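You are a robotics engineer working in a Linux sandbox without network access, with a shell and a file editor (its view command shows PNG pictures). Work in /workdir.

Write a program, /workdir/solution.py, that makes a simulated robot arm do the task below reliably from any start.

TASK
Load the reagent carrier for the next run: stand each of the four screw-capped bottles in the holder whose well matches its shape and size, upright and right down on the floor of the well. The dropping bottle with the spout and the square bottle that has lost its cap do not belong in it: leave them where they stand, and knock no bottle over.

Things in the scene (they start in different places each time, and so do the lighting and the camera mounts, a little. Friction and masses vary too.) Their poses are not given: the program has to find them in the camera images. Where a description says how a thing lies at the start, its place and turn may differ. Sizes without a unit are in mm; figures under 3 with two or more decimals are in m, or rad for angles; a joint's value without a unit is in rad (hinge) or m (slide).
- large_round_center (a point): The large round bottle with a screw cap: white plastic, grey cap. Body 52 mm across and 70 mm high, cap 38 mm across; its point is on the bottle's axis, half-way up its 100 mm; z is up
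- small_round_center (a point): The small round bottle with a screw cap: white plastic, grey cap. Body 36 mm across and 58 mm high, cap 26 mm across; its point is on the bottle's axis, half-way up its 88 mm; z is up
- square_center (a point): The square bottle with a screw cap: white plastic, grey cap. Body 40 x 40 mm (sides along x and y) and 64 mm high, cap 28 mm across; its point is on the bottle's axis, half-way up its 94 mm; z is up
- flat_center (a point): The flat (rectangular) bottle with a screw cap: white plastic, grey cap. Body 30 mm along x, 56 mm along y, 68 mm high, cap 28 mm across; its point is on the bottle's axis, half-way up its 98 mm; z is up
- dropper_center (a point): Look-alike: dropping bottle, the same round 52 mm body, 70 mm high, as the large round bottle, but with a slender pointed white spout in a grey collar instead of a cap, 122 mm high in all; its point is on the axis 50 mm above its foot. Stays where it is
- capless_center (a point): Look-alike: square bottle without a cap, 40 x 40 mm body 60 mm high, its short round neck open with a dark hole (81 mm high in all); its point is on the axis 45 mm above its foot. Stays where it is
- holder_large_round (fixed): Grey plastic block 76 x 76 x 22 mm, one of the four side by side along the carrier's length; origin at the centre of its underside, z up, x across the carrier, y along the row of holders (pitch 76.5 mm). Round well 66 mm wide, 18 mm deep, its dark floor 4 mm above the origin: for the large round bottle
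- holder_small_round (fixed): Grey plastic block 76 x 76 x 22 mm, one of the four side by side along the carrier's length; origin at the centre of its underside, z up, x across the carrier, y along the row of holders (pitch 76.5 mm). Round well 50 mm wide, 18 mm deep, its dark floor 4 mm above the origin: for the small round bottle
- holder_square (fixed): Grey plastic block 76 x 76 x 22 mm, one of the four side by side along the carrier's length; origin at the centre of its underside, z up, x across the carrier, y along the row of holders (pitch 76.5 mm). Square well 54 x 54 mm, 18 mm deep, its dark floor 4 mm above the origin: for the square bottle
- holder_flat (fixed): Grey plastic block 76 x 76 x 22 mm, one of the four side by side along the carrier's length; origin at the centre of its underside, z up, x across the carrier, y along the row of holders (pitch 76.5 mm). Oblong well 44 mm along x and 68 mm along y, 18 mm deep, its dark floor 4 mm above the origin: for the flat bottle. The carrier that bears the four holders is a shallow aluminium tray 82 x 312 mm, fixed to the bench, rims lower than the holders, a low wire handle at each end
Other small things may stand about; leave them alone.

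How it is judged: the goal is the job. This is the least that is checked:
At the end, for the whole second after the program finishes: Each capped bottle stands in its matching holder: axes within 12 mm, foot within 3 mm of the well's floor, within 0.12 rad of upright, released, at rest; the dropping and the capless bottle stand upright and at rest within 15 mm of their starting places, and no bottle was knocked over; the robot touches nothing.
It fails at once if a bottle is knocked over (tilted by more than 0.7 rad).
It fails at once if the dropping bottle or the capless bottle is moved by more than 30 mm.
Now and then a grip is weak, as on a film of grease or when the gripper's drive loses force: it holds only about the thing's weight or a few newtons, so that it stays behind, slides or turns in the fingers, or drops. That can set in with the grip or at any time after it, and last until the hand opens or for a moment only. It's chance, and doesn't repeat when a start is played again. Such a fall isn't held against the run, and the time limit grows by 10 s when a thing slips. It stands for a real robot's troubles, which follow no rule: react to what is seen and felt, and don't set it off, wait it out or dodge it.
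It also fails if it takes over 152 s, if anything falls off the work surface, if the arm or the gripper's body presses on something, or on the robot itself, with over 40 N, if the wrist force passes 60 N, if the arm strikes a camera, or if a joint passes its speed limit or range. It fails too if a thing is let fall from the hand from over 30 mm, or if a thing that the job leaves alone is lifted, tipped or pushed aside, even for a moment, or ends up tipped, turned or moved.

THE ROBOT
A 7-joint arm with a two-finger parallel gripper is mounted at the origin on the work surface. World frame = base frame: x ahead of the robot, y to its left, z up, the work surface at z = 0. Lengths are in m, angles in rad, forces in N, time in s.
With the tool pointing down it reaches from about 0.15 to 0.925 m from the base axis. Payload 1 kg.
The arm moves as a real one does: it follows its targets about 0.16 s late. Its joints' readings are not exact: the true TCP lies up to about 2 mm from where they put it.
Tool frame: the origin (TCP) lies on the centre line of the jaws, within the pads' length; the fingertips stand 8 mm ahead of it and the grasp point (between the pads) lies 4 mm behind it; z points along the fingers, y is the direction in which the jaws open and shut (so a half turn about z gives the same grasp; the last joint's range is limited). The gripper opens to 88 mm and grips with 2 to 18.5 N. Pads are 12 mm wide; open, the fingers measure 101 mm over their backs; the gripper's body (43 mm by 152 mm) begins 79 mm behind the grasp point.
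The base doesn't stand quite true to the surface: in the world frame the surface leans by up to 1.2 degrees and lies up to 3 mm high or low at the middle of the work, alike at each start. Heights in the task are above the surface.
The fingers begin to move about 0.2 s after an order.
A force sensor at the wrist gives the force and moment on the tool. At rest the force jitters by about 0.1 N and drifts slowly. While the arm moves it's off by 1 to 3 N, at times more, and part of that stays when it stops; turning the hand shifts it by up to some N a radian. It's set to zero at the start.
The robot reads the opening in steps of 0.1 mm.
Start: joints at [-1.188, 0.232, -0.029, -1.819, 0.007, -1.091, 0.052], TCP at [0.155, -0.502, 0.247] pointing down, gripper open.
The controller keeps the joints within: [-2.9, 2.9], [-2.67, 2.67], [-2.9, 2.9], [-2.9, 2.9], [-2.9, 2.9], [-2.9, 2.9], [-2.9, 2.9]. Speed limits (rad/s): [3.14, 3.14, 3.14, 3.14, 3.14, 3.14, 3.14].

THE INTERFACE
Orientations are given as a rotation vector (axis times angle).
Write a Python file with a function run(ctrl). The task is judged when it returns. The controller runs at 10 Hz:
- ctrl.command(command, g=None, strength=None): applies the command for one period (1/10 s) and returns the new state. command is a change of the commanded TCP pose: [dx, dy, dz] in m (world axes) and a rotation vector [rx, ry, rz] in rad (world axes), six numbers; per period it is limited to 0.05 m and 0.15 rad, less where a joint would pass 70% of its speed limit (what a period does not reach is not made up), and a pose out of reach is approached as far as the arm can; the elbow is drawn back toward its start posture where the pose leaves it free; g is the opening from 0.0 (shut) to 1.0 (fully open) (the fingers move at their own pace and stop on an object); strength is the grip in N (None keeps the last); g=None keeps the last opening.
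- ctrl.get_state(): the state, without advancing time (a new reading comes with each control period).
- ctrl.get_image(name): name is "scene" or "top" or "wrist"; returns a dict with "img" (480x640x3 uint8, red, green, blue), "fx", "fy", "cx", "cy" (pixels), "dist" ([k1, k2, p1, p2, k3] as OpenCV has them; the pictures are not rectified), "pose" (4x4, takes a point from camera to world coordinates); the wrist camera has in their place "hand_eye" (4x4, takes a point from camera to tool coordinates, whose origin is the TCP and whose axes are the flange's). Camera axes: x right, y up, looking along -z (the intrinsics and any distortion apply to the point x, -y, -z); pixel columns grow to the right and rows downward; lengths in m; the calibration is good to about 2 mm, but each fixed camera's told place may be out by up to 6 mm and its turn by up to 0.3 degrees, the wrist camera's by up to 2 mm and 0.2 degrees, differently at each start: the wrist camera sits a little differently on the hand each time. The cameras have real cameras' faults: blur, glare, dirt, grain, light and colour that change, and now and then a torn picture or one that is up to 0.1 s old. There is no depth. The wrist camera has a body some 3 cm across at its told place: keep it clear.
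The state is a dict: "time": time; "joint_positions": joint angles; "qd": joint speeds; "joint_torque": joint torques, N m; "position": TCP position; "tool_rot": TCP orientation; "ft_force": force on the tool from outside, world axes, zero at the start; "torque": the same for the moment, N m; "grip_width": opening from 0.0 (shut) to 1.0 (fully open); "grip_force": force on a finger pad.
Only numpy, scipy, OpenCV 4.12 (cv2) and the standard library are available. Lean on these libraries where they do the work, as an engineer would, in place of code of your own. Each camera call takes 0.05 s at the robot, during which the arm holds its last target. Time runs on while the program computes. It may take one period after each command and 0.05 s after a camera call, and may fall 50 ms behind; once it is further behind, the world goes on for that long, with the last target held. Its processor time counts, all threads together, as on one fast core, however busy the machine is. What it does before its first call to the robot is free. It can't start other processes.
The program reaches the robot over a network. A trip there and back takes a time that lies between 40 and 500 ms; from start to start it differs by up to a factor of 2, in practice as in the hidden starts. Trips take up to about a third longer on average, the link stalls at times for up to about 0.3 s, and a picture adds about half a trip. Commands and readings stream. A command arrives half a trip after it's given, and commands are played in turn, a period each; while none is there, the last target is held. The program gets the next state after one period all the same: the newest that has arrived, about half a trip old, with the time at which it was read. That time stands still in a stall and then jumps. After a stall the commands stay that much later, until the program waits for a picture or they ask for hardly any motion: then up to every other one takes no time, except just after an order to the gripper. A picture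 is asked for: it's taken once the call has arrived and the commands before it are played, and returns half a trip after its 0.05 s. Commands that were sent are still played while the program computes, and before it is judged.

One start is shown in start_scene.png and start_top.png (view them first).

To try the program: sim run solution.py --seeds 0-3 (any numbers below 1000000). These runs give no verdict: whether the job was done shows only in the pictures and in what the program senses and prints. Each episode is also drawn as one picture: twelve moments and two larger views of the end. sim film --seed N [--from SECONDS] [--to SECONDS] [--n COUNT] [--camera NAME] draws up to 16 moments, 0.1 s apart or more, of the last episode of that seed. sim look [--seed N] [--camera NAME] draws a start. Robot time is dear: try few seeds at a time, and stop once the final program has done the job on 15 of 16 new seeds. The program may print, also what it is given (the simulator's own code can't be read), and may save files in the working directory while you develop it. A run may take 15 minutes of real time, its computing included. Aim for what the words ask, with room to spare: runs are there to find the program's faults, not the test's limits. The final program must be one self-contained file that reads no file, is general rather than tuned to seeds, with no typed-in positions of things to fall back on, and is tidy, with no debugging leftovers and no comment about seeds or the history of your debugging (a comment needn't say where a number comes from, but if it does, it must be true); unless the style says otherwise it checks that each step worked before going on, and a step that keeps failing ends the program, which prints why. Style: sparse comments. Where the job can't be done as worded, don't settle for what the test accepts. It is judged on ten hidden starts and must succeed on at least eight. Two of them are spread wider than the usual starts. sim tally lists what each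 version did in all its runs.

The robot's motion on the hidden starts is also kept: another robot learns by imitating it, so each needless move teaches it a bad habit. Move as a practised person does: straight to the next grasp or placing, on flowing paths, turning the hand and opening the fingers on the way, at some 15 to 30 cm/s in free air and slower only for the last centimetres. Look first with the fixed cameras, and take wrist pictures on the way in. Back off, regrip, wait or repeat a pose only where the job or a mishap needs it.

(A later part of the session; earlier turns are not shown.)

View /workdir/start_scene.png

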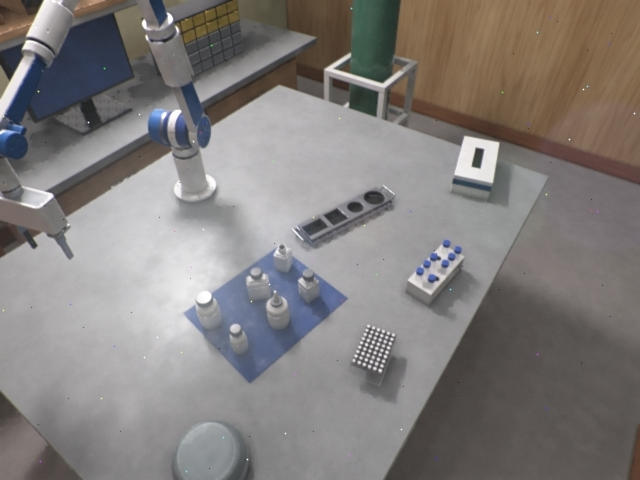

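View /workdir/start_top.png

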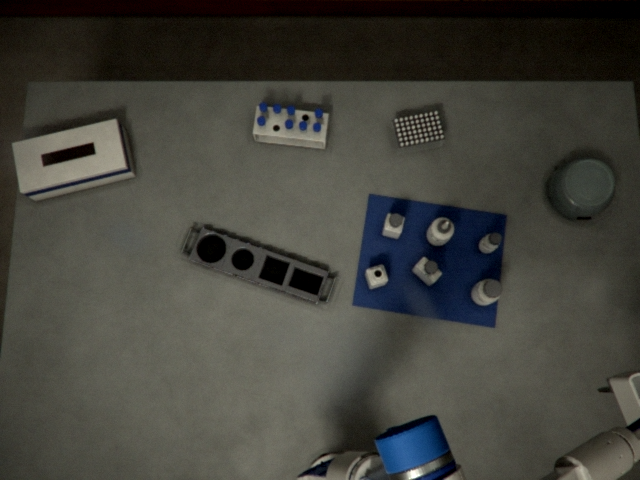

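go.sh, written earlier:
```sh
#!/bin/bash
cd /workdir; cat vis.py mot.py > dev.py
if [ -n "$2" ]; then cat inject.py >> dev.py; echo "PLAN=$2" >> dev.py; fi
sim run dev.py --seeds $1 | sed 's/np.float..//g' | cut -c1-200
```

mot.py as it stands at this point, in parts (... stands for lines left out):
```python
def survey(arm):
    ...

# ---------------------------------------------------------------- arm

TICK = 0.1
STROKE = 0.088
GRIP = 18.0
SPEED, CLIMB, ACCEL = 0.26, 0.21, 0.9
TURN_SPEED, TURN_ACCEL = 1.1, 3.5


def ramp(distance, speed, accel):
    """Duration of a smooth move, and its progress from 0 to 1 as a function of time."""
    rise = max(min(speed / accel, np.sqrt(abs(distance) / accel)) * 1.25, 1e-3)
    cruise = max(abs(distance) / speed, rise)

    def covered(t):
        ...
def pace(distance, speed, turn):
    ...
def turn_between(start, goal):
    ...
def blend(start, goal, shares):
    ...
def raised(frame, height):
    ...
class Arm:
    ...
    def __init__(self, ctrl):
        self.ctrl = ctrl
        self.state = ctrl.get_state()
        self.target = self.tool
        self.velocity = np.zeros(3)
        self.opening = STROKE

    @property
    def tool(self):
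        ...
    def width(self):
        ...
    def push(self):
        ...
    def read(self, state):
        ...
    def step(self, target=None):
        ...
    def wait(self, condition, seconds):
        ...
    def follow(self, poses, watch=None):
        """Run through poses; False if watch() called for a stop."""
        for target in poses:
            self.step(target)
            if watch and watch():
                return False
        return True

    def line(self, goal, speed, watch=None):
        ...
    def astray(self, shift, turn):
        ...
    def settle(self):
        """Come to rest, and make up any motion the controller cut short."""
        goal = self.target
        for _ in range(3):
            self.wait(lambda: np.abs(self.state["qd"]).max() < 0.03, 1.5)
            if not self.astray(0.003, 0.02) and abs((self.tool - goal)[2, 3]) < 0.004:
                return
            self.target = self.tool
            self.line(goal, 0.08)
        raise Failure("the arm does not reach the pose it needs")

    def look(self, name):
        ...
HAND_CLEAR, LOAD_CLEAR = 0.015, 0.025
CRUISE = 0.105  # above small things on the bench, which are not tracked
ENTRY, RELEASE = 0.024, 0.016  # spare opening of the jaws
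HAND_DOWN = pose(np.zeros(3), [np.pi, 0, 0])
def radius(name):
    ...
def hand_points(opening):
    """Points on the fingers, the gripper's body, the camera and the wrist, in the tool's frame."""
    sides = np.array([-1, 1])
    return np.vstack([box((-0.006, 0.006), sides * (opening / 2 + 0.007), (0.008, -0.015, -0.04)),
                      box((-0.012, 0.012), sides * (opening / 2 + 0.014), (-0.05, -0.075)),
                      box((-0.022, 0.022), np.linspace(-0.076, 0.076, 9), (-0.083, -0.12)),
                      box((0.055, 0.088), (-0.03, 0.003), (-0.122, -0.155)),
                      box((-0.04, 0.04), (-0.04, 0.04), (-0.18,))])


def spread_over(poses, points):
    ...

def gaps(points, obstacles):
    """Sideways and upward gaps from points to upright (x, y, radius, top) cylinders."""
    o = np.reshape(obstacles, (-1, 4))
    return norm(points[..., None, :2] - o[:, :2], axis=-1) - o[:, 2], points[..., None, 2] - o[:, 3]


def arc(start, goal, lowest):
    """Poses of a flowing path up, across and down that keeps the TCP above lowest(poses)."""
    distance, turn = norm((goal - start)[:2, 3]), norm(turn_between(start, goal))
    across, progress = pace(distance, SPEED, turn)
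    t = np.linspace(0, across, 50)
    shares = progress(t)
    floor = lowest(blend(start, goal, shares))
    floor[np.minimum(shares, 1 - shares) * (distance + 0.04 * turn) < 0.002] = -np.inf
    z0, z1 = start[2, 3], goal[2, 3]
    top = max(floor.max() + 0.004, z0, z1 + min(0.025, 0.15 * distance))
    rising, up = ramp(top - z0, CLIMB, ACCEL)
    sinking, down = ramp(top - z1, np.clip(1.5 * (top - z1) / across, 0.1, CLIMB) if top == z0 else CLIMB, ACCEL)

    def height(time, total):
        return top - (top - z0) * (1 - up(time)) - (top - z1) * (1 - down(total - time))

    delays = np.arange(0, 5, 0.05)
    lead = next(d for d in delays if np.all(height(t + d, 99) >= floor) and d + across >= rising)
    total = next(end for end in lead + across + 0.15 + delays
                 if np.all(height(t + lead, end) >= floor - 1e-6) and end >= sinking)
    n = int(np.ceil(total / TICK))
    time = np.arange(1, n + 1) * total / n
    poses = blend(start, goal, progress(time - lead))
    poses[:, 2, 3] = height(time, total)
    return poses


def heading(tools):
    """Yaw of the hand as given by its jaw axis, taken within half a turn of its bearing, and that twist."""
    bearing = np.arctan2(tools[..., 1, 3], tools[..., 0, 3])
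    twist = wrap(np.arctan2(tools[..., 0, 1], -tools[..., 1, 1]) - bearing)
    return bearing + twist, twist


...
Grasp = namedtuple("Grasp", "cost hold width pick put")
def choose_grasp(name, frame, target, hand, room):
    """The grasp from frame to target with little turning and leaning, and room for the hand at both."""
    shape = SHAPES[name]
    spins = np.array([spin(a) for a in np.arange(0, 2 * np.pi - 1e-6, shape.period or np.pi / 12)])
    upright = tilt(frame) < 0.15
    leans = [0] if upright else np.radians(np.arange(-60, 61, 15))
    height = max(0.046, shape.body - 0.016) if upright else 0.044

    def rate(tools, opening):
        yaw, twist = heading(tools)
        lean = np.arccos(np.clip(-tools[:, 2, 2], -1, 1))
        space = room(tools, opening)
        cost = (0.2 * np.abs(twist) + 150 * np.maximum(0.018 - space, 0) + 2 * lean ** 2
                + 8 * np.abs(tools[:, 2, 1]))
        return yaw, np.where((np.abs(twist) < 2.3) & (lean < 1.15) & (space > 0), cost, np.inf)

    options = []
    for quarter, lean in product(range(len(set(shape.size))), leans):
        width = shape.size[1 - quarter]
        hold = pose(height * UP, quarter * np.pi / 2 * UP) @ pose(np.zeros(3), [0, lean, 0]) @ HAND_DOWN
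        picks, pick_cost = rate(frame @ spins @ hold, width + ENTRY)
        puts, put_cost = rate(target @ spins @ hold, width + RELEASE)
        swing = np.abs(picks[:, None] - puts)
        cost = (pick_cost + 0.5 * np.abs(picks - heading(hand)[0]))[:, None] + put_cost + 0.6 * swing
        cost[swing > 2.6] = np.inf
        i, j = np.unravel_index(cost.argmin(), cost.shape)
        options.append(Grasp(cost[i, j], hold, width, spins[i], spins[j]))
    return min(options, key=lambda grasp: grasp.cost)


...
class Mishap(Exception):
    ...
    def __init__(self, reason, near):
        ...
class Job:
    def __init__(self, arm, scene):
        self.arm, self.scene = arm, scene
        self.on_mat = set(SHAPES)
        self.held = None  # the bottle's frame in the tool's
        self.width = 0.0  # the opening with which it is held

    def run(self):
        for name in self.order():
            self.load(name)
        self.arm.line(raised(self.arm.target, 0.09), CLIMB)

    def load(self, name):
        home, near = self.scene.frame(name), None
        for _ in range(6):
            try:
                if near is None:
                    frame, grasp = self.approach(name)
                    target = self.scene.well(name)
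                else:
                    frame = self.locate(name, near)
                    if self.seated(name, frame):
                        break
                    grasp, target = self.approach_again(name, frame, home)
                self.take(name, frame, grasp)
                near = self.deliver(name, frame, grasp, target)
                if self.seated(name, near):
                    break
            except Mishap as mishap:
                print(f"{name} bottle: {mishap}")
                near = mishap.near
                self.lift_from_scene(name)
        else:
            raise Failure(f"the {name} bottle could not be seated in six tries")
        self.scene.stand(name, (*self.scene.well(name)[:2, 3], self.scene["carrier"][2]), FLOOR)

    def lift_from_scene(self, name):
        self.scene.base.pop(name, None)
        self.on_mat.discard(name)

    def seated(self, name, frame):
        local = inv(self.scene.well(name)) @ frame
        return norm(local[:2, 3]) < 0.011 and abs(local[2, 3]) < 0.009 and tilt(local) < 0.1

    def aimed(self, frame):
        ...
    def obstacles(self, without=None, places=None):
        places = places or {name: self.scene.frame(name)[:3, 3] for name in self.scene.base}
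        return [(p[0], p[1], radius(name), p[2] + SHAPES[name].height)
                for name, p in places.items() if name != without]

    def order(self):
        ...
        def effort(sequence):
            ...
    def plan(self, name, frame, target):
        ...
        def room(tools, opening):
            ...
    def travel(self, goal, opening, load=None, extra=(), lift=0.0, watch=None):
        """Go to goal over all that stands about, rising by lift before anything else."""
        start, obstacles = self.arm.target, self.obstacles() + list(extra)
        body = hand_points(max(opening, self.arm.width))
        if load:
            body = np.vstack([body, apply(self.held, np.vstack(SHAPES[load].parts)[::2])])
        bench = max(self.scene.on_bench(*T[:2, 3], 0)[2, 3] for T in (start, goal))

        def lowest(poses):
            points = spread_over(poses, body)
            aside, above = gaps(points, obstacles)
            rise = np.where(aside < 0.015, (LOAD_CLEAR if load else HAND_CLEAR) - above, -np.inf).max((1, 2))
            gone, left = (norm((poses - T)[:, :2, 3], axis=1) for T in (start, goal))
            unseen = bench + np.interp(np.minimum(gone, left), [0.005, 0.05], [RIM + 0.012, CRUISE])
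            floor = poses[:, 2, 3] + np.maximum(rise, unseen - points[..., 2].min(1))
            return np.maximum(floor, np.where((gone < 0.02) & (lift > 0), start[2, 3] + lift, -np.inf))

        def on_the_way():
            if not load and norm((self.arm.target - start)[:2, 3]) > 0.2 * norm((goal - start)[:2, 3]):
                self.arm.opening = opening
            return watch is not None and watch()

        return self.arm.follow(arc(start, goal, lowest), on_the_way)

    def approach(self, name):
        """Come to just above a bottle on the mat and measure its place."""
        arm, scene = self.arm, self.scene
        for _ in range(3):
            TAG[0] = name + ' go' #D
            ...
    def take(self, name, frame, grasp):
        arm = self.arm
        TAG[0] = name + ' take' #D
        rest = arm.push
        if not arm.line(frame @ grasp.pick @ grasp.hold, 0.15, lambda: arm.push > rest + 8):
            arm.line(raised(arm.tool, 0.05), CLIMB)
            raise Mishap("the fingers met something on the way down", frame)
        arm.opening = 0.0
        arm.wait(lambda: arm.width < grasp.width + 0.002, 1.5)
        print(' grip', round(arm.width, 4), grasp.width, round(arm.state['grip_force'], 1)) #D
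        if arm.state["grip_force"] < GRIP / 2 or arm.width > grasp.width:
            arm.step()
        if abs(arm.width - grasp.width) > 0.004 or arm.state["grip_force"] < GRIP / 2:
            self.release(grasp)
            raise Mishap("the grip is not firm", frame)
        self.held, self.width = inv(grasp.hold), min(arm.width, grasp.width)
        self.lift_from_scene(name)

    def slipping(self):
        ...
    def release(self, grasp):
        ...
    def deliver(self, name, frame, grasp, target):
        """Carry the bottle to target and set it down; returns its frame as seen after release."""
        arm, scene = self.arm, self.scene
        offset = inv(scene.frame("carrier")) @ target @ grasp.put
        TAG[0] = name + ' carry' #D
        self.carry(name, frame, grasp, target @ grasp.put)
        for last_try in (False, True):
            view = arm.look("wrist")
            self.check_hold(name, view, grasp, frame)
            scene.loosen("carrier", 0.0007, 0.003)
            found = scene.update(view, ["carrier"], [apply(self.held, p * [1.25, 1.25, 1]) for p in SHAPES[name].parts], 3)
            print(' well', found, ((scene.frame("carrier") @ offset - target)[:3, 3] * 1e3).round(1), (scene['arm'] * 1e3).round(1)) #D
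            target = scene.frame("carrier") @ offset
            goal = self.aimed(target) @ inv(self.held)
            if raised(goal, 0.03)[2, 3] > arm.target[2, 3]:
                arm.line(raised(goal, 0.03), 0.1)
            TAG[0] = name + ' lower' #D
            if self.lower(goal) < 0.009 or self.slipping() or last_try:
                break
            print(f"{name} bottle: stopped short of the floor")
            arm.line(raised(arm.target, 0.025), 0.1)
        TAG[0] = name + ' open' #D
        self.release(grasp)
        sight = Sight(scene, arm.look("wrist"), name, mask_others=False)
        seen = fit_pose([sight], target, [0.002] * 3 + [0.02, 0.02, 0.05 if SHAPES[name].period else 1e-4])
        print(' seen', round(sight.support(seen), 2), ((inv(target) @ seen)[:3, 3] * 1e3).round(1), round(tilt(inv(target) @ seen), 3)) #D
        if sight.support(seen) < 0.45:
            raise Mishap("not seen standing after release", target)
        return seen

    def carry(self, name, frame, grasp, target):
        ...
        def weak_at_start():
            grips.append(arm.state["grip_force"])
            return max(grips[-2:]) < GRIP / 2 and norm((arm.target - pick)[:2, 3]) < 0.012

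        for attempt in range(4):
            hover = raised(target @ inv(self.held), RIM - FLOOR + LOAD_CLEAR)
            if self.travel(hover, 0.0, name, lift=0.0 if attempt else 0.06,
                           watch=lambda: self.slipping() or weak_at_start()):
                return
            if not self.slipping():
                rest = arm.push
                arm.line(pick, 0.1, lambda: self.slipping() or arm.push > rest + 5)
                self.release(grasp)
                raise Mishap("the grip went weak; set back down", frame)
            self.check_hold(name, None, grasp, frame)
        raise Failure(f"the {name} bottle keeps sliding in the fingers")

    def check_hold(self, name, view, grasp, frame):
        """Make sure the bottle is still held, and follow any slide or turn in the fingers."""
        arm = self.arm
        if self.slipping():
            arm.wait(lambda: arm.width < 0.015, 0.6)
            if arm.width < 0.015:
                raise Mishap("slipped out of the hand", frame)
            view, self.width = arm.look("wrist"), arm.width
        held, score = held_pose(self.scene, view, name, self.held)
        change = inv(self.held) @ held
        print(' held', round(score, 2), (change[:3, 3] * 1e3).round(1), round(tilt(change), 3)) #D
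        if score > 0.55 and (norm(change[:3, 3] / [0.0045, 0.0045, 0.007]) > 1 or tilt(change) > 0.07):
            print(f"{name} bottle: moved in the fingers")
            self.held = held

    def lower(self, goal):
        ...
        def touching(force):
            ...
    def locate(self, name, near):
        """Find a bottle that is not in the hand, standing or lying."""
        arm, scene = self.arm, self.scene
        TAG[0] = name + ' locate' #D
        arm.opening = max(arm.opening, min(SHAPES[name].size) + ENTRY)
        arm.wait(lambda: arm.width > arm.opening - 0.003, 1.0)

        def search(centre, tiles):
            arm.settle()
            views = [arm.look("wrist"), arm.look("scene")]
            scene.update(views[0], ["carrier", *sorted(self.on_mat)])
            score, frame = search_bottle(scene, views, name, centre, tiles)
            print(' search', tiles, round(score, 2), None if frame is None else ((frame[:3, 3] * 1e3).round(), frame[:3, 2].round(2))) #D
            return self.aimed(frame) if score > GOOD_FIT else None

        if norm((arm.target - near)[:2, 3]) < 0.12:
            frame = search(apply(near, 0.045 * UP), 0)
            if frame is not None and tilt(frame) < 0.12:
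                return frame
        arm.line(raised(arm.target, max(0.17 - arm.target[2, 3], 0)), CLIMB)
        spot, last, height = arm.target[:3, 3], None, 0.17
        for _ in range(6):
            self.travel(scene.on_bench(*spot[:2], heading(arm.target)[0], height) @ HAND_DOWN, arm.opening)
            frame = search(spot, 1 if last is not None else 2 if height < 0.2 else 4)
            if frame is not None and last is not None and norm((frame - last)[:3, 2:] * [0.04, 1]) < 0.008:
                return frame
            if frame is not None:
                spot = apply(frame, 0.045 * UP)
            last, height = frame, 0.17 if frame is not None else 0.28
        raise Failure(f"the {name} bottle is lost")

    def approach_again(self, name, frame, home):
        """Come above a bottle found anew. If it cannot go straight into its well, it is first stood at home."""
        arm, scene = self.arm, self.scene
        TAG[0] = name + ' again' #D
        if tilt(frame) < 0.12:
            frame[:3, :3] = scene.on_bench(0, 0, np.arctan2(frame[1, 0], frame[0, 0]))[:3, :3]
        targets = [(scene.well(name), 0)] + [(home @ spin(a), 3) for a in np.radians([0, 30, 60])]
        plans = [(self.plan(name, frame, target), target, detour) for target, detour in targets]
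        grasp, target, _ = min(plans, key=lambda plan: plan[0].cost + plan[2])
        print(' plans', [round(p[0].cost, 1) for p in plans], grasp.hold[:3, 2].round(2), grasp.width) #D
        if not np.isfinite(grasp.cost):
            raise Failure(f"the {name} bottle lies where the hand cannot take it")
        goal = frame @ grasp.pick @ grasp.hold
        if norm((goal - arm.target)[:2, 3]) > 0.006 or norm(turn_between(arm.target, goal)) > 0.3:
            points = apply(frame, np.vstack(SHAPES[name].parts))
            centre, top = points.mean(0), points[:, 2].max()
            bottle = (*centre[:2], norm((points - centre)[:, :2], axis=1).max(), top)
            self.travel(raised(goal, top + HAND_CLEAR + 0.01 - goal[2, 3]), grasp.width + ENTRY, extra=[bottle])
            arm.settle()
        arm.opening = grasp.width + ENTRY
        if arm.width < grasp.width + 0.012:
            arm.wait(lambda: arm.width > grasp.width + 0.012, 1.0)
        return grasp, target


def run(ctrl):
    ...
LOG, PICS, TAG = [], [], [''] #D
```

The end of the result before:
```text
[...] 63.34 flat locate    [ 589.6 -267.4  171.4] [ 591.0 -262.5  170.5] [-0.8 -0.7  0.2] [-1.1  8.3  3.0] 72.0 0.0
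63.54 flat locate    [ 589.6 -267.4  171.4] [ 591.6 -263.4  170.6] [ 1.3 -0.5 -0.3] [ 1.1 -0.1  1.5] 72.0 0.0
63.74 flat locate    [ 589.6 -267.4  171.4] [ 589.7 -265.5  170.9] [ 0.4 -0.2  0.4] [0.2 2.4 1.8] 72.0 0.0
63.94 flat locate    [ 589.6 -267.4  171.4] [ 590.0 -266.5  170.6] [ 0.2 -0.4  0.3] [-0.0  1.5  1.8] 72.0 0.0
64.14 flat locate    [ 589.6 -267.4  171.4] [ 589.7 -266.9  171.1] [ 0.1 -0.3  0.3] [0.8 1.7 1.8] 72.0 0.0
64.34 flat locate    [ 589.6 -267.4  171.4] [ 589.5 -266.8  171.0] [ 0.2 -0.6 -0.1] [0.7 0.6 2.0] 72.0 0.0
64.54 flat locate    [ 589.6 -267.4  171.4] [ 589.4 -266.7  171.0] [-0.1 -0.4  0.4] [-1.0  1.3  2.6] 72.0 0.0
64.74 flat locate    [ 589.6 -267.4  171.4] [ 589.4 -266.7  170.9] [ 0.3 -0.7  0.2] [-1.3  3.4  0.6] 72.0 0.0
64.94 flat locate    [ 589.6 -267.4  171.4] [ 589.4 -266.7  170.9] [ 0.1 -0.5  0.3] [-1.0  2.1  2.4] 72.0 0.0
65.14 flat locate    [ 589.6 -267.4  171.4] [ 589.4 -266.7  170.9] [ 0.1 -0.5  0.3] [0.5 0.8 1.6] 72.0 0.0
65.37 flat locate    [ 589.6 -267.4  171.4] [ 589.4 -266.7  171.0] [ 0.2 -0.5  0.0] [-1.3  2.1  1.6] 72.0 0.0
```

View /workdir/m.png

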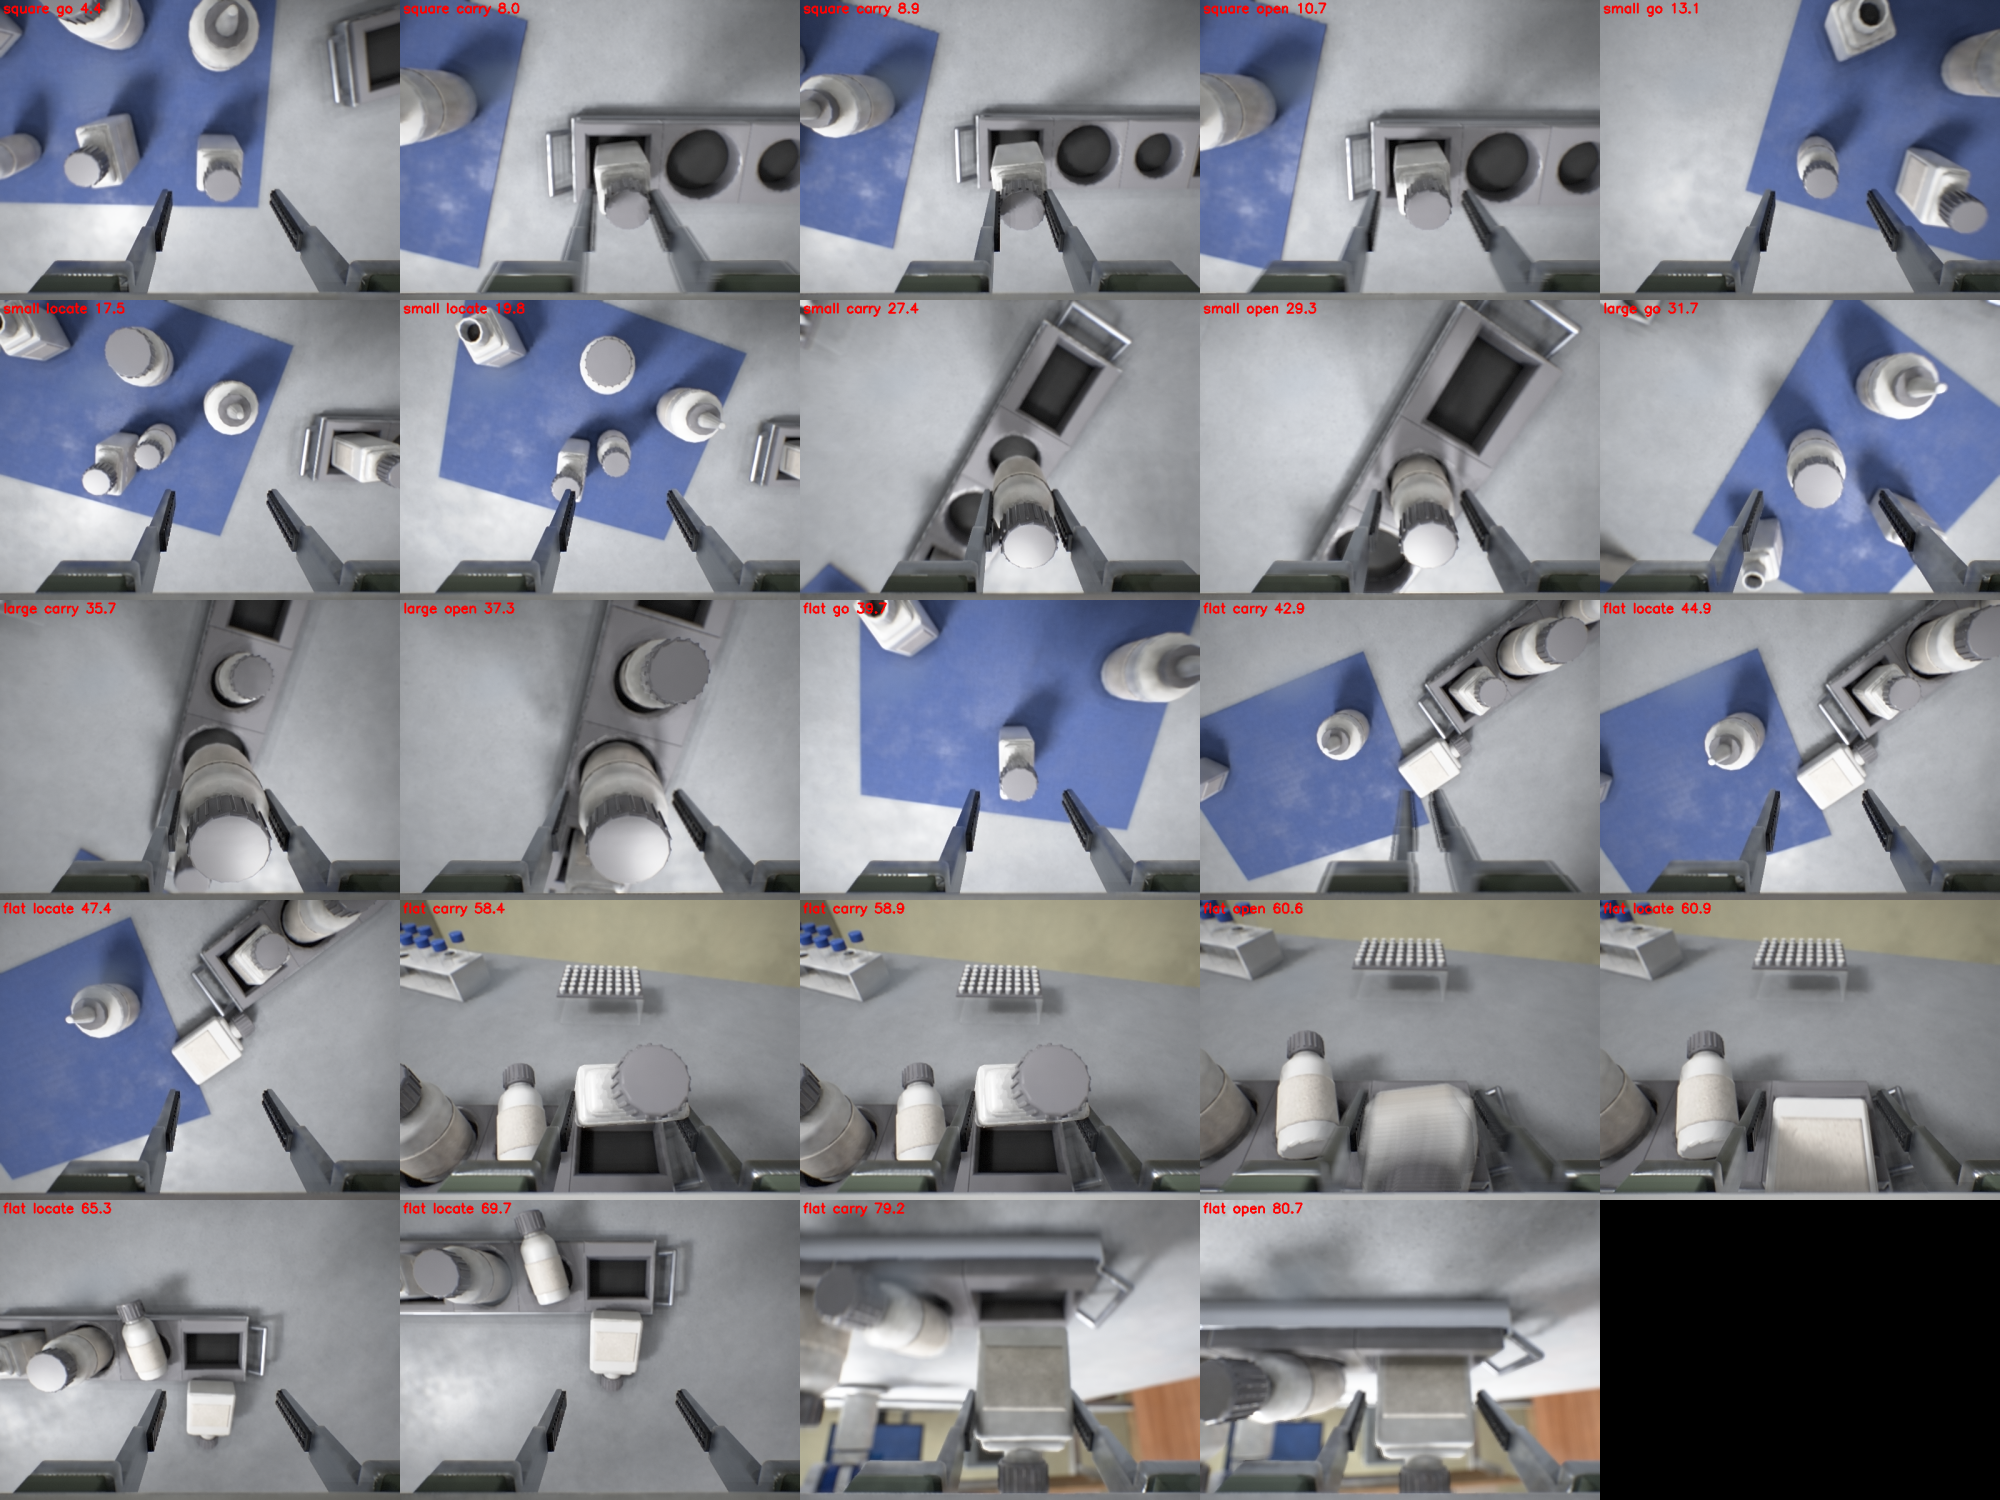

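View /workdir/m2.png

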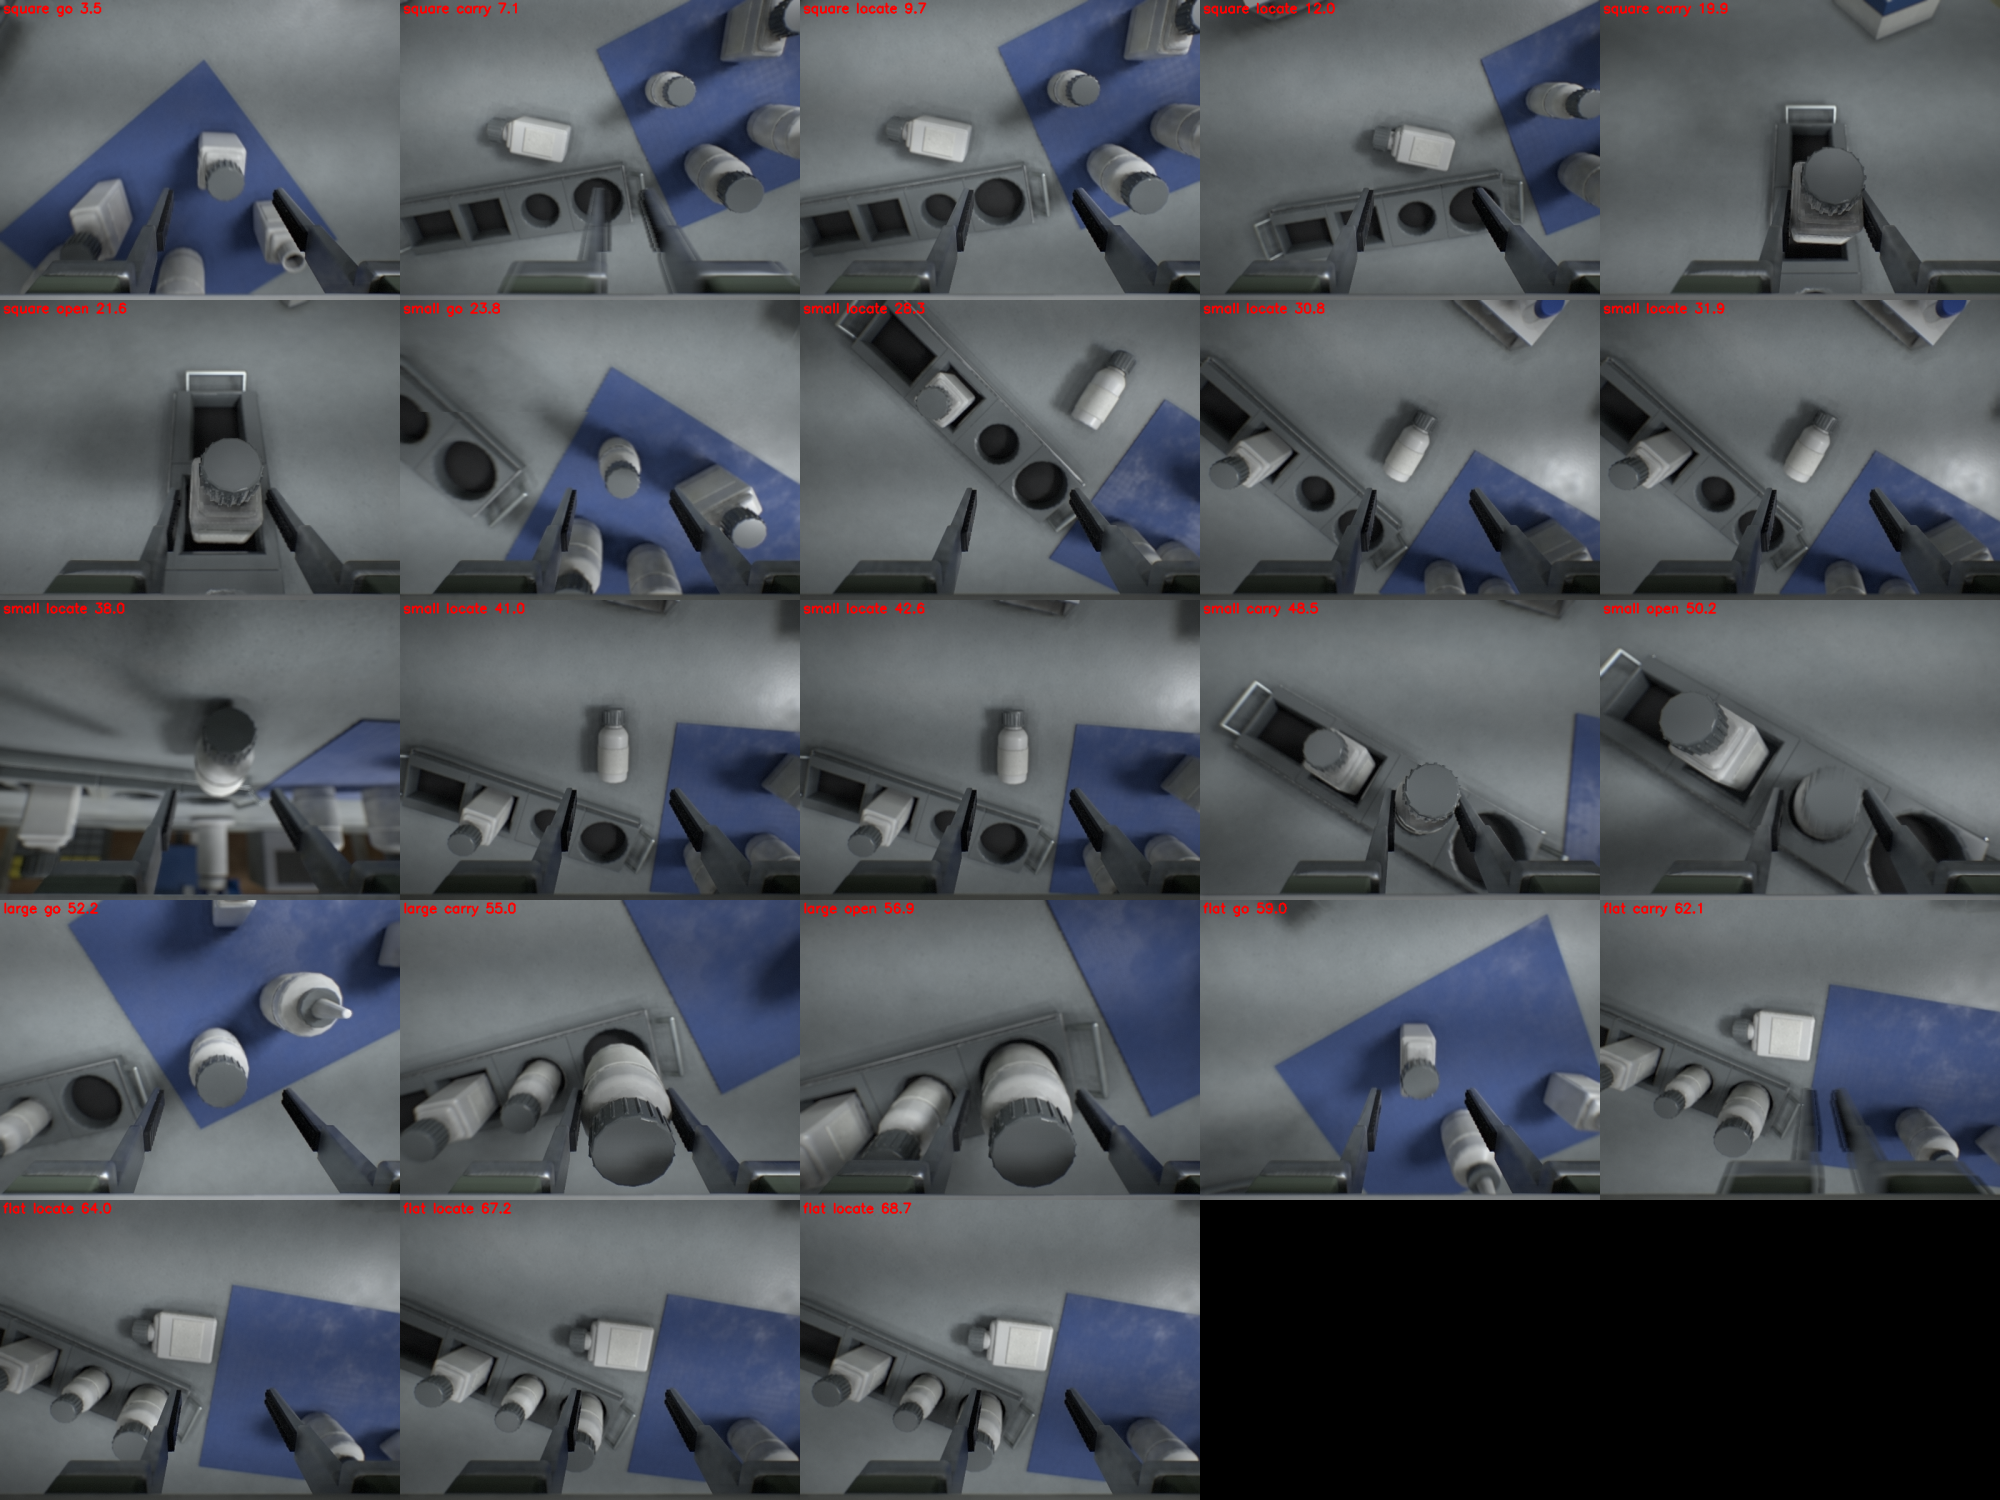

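```bash
cd /workdir; python3 - <<'E'
s=open('mot.py').read()
def rep(a,b):
    global s
    assert a in s,a
    s=s.replace(a,b)
rep('''            self.step(target)
            if watch and watch():
                return False
''','''            self.step(target)
            if watch and watch():
                return False
            if np.abs(self.state["qd"]).max() > JOINT_SPEED and not self.settling:
                self.settle()
''')
rep("TURN_SPEED, TURN_ACCEL = 1.1, 3.5\n","TURN_SPEED, TURN_ACCEL = 1.1, 3.5\nJOINT_SPEED = 2.0  # a little faster, and the controller cuts commands short\n")
rep('''        goal = self.target
        for _ in range(3):
            self.wait(lambda: np.abs(self.state["qd"]).max() < 0.03, 1.5)
            if not self.astray(0.003, 0.02) and abs((self.tool - goal)[2, 3]) < 0.004:
                return
            self.target = self.tool
            self.line(goal, 0.08)
''','''        goal, self.settling = self.target, True
        for _ in range(4):
            self.wait(lambda: norm(self.velocity) < 0.004 and np.abs(self.state["qd"]).max() < 0.1, 1.0)
            if not self.astray(0.003, 0.02) and abs((self.tool - goal)[2, 3]) < 0.004:
                self.settling = False
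                return
            self.target = self.tool
            self.follow(blend(self.target, goal, np.linspace(0.1, 1, 10)))
''')
rep("        self.opening = STROKE\n","        self.opening = STROKE\n        self.settling = False\n")
rep("def arc(start, goal, lowest):","def arc(start, goal, lowest, slowdown):")
rep('''    n = int(np.ceil(total / TICK))
    time''','''    n = int(np.ceil(slowdown * total / TICK))
    time''')
rep('''        return self.arm.follow(arc(start, goal, lowest), on_the_way)
''','''        if max(lean(start), lean(goal)) < 0.3:
            return self.arm.follow(arc(start, goal, lowest, 1), on_the_way)
        # A leaning wrist may fall behind its path, so it comes to rest above everything before it descends.
        over = raised(goal, max(bench + 0.13 - apply(goal, body)[:, 2].min(), 0))
        if not self.arm.follow(arc(start, over, lowest, 1.5), on_the_way):
            return False
        self.arm.settle()
        return self.arm.line(goal, 0.12, watch)
''')
rep('''def heading(tools):''','''def lean(tools):
    return np.arccos(np.clip(-tools[..., 2, 2], -1, 1))


def heading(tools):''')
a=s.index("    upright = tilt(frame) < 0.15");b=s.index("        picks, pick_cost")
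s=s[:a]+'''    if tilt(frame) < 0.15:
        holds = [(max(0.046, shape.body - 0.016), 0)]
    else:
        holds = list(product((0.044, 0.032, shape.body - 0.012), np.radians(np.arange(-75, 76, 15))))

    def rate(tools, opening):
        yaw, twist = heading(tools)
        space = room(tools, opening)
        outward = (tools[:, :2, 2] * tools[:, :2, 3]).sum(1) / norm(tools[:, :2, 3], axis=1)
        stretched = np.maximum(outward - 0.4, 0)  # fingers in line with the forearm: the wrist is singular
        cost = (0.2 * np.abs(twist) + 150 * np.maximum(0.018 - space, 0) + 2 * lean(tools) ** 2
                + 8 * np.abs(tools[:, 2, 1]) + 10 * stretched)
        return yaw, np.where((np.abs(twist) < 2.3) & (lean(tools) < 1.35) & (space > 0), cost, np.inf)

    options = []
    for quarter, (height, slant) in product(range(len(set(shape.size))), holds):
        width = shape.size[1 - quarter]
        hold = pose(height * UP, quarter * np.pi / 2 * UP) @ pose(np.zeros(3), [0, slant, 0]) @ HAND_DOWN
'''+s[b:]
rep("Grasp(cost[i, j], hold","Grasp(cost[i, j] + 30 * abs(height - holds[0][0]), hold")
rep('''        return [(p[0], p[1], radius(name), p[2] + SHAPES[name].height)
                for name, p in places.items() if name != without]
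''','''        return [(p[0], p[1], r, p[2] + top) for name, p in places.items() if name != without
                for r, top in ((radius(name), SHAPES[name].body + 0.008),
                               (SHAPES[name].parts[1][:, 0].max() + 0.004, SHAPES[name].height))]
''')
rep("box((-0.022, 0.022), np.linspace(-0.076, 0.076, 9), (-0.083, -0.12))","box((-0.022, 0, 0.022), np.linspace(-0.076, 0.076, 9), (-0.083, -0.12))")
rep('''        for name in self.order():
            self.load(name)
        self.arm.line(raised(self.arm.target, 0.09), CLIMB)

    def load(self, name):
        home, near = self.scene.frame(name), None
''','''        for name in self.order():
            self.load(name)
        for _ in range(3):
            self.arm.line(raised(self.arm.target, 0.085), CLIMB)
            upset = self.inspect() if self.fallen else []
            if not upset:
                return
            for name in upset:
                self.lift_from_scene(name)
                self.load(name, self.scene.well(name))
        raise Failure("the bottles do not stay in their wells")

    def inspect(self):
        """Look the carrier over after a fall; returns the bottles that are not seated."""
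        arm, scene = self.arm, self.scene
        TAG[0] = 'all inspect' #D
        self.fallen = False
        yaw = scene["carrier"][2]
        yaw += np.pi * np.round((heading(scene.frame("carrier") @ HAND_DOWN)[1] / -np.pi))
        self.travel(scene.on_bench(*scene["carrier"][:2], yaw, 0.25) @ pose([-0.04, 0, 0]) @ HAND_DOWN, STROKE)
        arm.settle()
        view = arm.look("wrist")
        return [name for name in WELLS if not self.seated(name, self.sighted(name, view, scene.well(name)))]

    def sighted(self, name, view, frame):
        """The bottle's frame if the picture shows it standing about there, else None."""
        sight = Sight(self.scene, view, name, mask_others=False)
        seen = fit_pose([sight], frame, [0.003] * 3 + [0.02, 0.02, 0.08 if SHAPES[name].period else 1e-4])
        print(' seen', name, round(sight.support(seen), 2), ((inv(frame) @ seen)[:3, 3] * 1e3).round(1), round(tilt(inv(frame) @ seen), 3)) #D
        return seen if sight.support(seen) > 0.45 else None

    def load(self, name, near=None):
''')
rep("self.approach_again(name, frame, home)","self.approach_again(name, frame)")
rep("def approach_again(self, name, frame, home):","def approach_again(self, name, frame):")
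rep("(home @ spin(a), 3)","(self.homes[name] @ spin(a), 3)")
rep("        self.on_mat = set(SHAPES)\n","        self.on_mat = set(SHAPES)\n        self.homes = {name: scene.frame(name) for name in WELLS}\n        self.fallen = False\n")
rep('''        local = inv(self.scene.well(name)) @ frame
''','''        if frame is None:
            return False
        local = inv(self.scene.well(name)) @ frame
''')
a=s.index('        sight = Sight(scene, arm.look("wrist"), name, mask_others=False)');b=s.index('            raise Mishap("not seen standing after')
s=s[:a]+'''        seen = self.sighted(name, arm.look("wrist"), target)
        if seen is None:
'''+s[b:]
rep('''        arm = self.arm
        if self.slipping():
            arm.wait(lambda: arm.width < 0.015, 0.6)''','''        arm, slipped = self.arm, self.slipping()
        if slipped:
            arm.wait(lambda: arm.width < 0.015, 0.8)''')
rep("if score > 0.55 and (norm(change[:3, 3] / [0.0045, 0.0045, 0.007]) > 1 or tilt(change) > 0.07):","moved = norm(change[:3, 3] / [0.005, 0.005, 0.008]) > 1 or tilt(change) > 0.07\n        if moved and score > (0.45 if slipped else 0.58):")
rep("def check_hold(self, name, view, grasp, frame):","def check_hold(self, name, view, frame):")
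s=s.replace("view, grasp, frame)","view, frame)").replace("None, grasp, frame)","None, frame)")
rep('''        arm.line(raised(arm.target, max(0.17''','''        self.fallen = True
        arm.line(raised(arm.target, max(0.17''')
rep('''            return self.aimed(frame) if score > GOOD_FIT else None
''','''            if score < GOOD_FIT:
                return None
            sunk = -apply(inv(scene.frame("carrier")) @ frame, SHAPES[name].parts[0])[:, 2].min()
            return self.aimed(raised(frame, max(sunk, 0)))
''')
rep('''extra=[bottle])
            arm.settle()
''','''extra=[bottle])
            arm.settle()
''')
rep("        yaw += np.pi * np.round((heading(scene.frame(\"carrier\") @ HAND_DOWN)[1] / -np.pi))\n","        yaw -= np.pi * np.round(heading(scene.frame(\"carrier\") @ HAND_DOWN)[1] / np.pi)\n")
open('mot.py','w').write(s)
E
./go.sh 10,12 "[('none',0,0),('drop',16,4),('slide',8,1),('drop',10,5)]" | grep -v hover
```

```text
seed 10: ran (75.28 s, 8.2 s of it while the program computed)
  peaks (forces smoothed over 0.04 s; joint_speed as a share of its limit): {'wrist_N': 13.7, 'joint_speed': 0.37}
  printed:
    survey [1.   1.   0.97 0.96] {'large': (0.3670103), 'square': (0.93977946)}
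     grip 0.0398 0.04 18.0
    INJECT square ('none', 0, 0)
     held 0.67 [ -5.1   0.4 -12.3] 0.016
    square bottle: moved in the fingers
     well {'carrier': (0.9495798319327731)} [-0.2 -0.2 -0.2] [0.2 0.7 3.3]
     contact 1.6 8.4 -1.3
     seen square 0.76 [2.6 1.8 6.2] 0.008
     grip 0.0355 0.036 18.0
    INJECT small ('drop', 16, 4)
    small bottle: the grip went weak; set back down
     search 0 0.82 (array([450., 343.,  -2.]), array([-0.02, -0.  ,  1.  ]))
     plans [(0.3), (0.2), (0.2), (0.2)] [ 0. -0. -1.] 0.036
     grip 0.0353 0.036 18.0
     held 0.76 [-1.5  0.4 -5.6] 0.006
     well {'carrier': (0.9319371727748691)} [0.6 1.  0.1] [-0.4 -0.8  1.3]
     contact 5.6 8.7 -1.2
     seen small 0.76 [2.4 0.1 4.5] 0.01
     grip 0.0515 0.052 18.0
    INJECT large ('slide', 8, 1)
    large bottle: slipped out of the hand
     search 0 0.5 (array([570., 173.,  52.]), array([-0.35,  0.86, -0.37]))
     search 2 0.89 (array([576., 176.,   0.]), array([-0.03, -0.  ,  1.  ]))
     search 1 0.91 (array([576., 175.,   1.]), array([-0.03,  0.  ,  1.  ]))
     plans [(1.1), (0.5), (0.5), (0.5)] [ 0. -0. -1.] 0.052
     grip 0.0514 0.052 18.0
     held 0.81 [-1.3  0.7 -2.9] 0.004
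     well {'carrier': (0.9846153846153847)} [-0.4  0.   0. ] [ 0.2 -0.2 -2. ]
     contact 4.6 4.6 -1.8
     seen large 0.85 [-1.2  1.  -0. ] 0.008
     grip 0.0298 0.03 17.9
    INJECT flat ('drop', 10, 5)
    flat bottle: slipped out of the hand
     search 2 0.77 (array([439.,  59.,   5.]), array([ 0.14, -0.99,  0.07]))
     search 1 0.8 (array([441.,  60.,   8.]), array([ 0.11, -0.99, -0.01]))
     plans [(8.7), (6.7), (6.9), (9.0)] [-0.87 -0.   -0.5 ] 0.056
     grip 0.0567 0.056 17.8
     held 0.81 [-5.8  0.2  1.6] 0.019
    flat bottle: moved in the fingers
     well {'carrier': (0.5851063829787234)} [ 1.7  0.2 -1. ] [-1.2  0.1  1. ]
     contact 22.8 7.4 -0.8
    flat bottle: stopped short of the floor
     held 0.82 [-0.7  0.1 -0.3] 0.011
     well {'carrier': (0.25806451612903225)} [0. 0. 0.] [0. 0. 0.]
     contact 22.6 4.8 -0.7
     seen flat 0.42 [1.9 2.7 2.2] 0.031
    flat bottle: not seen standing after release
     search 0 0.5 (array([ 578., -267.,   22.]), array([-0.01, -0.01,  1.  ]))
     search 2 0.81 (array([ 588., -264.,    1.]), array([-0.03,  0.01,  1.  ]))
     search 1 0.82 (array([ 588., -263.,    1.]), array([-0.04,  0.  ,  1.  ]))
     seen large 0.86 [-0.2  1.  -0.6] 0.021
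     seen small 0.92 [1.6 1.  0.3] 0.011
     seen square 0.87 [ 1.5  1.5 -1.2] 0.006
     seen flat 0.82 [ 1.1  0.5 -0.8] 0.024
    All four bottles are seated.
    log 239143
seed 12: ran (71.93 s, 6.32 s of it while the program computed)
  peaks (forces smoothed over 0.04 s; joint_speed as a share of its limit): {'wrist_N': 12.91, 'joint_speed': 0.37}
  printed:
    survey [1.   0.97 0.96 0.97] {'large': (0.36822176), 'square': (1.1949549)}
     grip 0.0398 0.04 18.0
    INJECT square ('none', 0, 0)
     held 0.81 [-1.2  0.1  3.9] 0.003
     well {'carrier': (0.945054945054945)} [-1.3 -0.2 -0.1] [ 0.8 -0.3  5.4]
     contact -1.4 5.2 -1.2
     seen square 0.62 [-0.6 -0.3  5.1] 0.031
     grip 0.0354 0.036 18.0
    INJECT small ('drop', 16, 4)
     held 0.66 [ -3.2   0.2 -44.3] 0.01
    small bottle: moved in the fingers
     well {'carrier': (0.8741721854304636)} [-0.2  0.3 -0. ] [ 0.2 -0.6  1.8]
     contact -1.3 5.6 -0.5
     seen small 0.42 [0.2 3.9 0.4] 0.021
    small bottle: not seen standing after release
     search 0 0.75 (array([500., 147.,   7.]), array([-0.01,  0.01,  1.  ]))
     grip 0.0516 0.052 18.0
    INJECT large ('slide', 8, 1)
    large bottle: slipped out of the hand
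     search 2 0.85 (array([554.,  26.,  30.]), array([ 0.86,  0.51, -0.02]))
     search 1 0.8 (array([557.,  21.,  24.]), array([0.82, 0.56, 0.05]))
     plans [(3.3), (4.0), (4.0), (4.0)] [ 0.5  -0.   -0.87] 0.052
     grip 0.0516 0.052 17.6
     held 0.48 [ 2.2  0.2 -2.2] 0.018
     well {'carrier': (0.7936507936507936)} [0.8 0.1 0.1] [-0.4  0.3  4.1]
     contact 3.5 6.9 -1.4
     seen large 0.75 [0.4 0.4 2.9] 0.021
     grip 0.0298 0.03 18.0
    INJECT flat ('drop', 10, 5)
    flat bottle: slipped out of the hand
     search 2 0.84 (array([574.,   8.,   5.]), array([-0.04,  0.99,  0.17]))
     search 1 0.85 (array([577.,   7.,  13.]), array([-0.08,  1.  ,  0.01]))
     plans [(8.9), (8.2), (6.8), (6.9)] [-0.87 -0.   -0.5 ] 0.056
     grip 0.0573 0.056 17.9
     held 0.78 [-2.  -0.2 -1.3] 0.022
     well {'carrier': (0.3068181818181818)} [0. 0. 0.] [0. 0. 0.]
     contact 1.6 3.1 -1.5
     seen flat 0.65 [ 1.7  0.  -0.6] 0.002
     seen large 0.88 [0.3 2.5 1.4] 0.016
     seen small 0.92 [-1.6  5.4  0. ] 0.006
     seen square 0.92 [-0.5 -1.4 -0.2] 0.011
     seen flat 0.89 [ 0.8 -0.1 -2.1] 0.004
    All four bottles are seated.
    log 222258
seed 10 drawn, picture: /workdir/pics/film_33_10.png
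seed 12 drawn, picture: /workdir/pics/film_33_12.png
2 run
```

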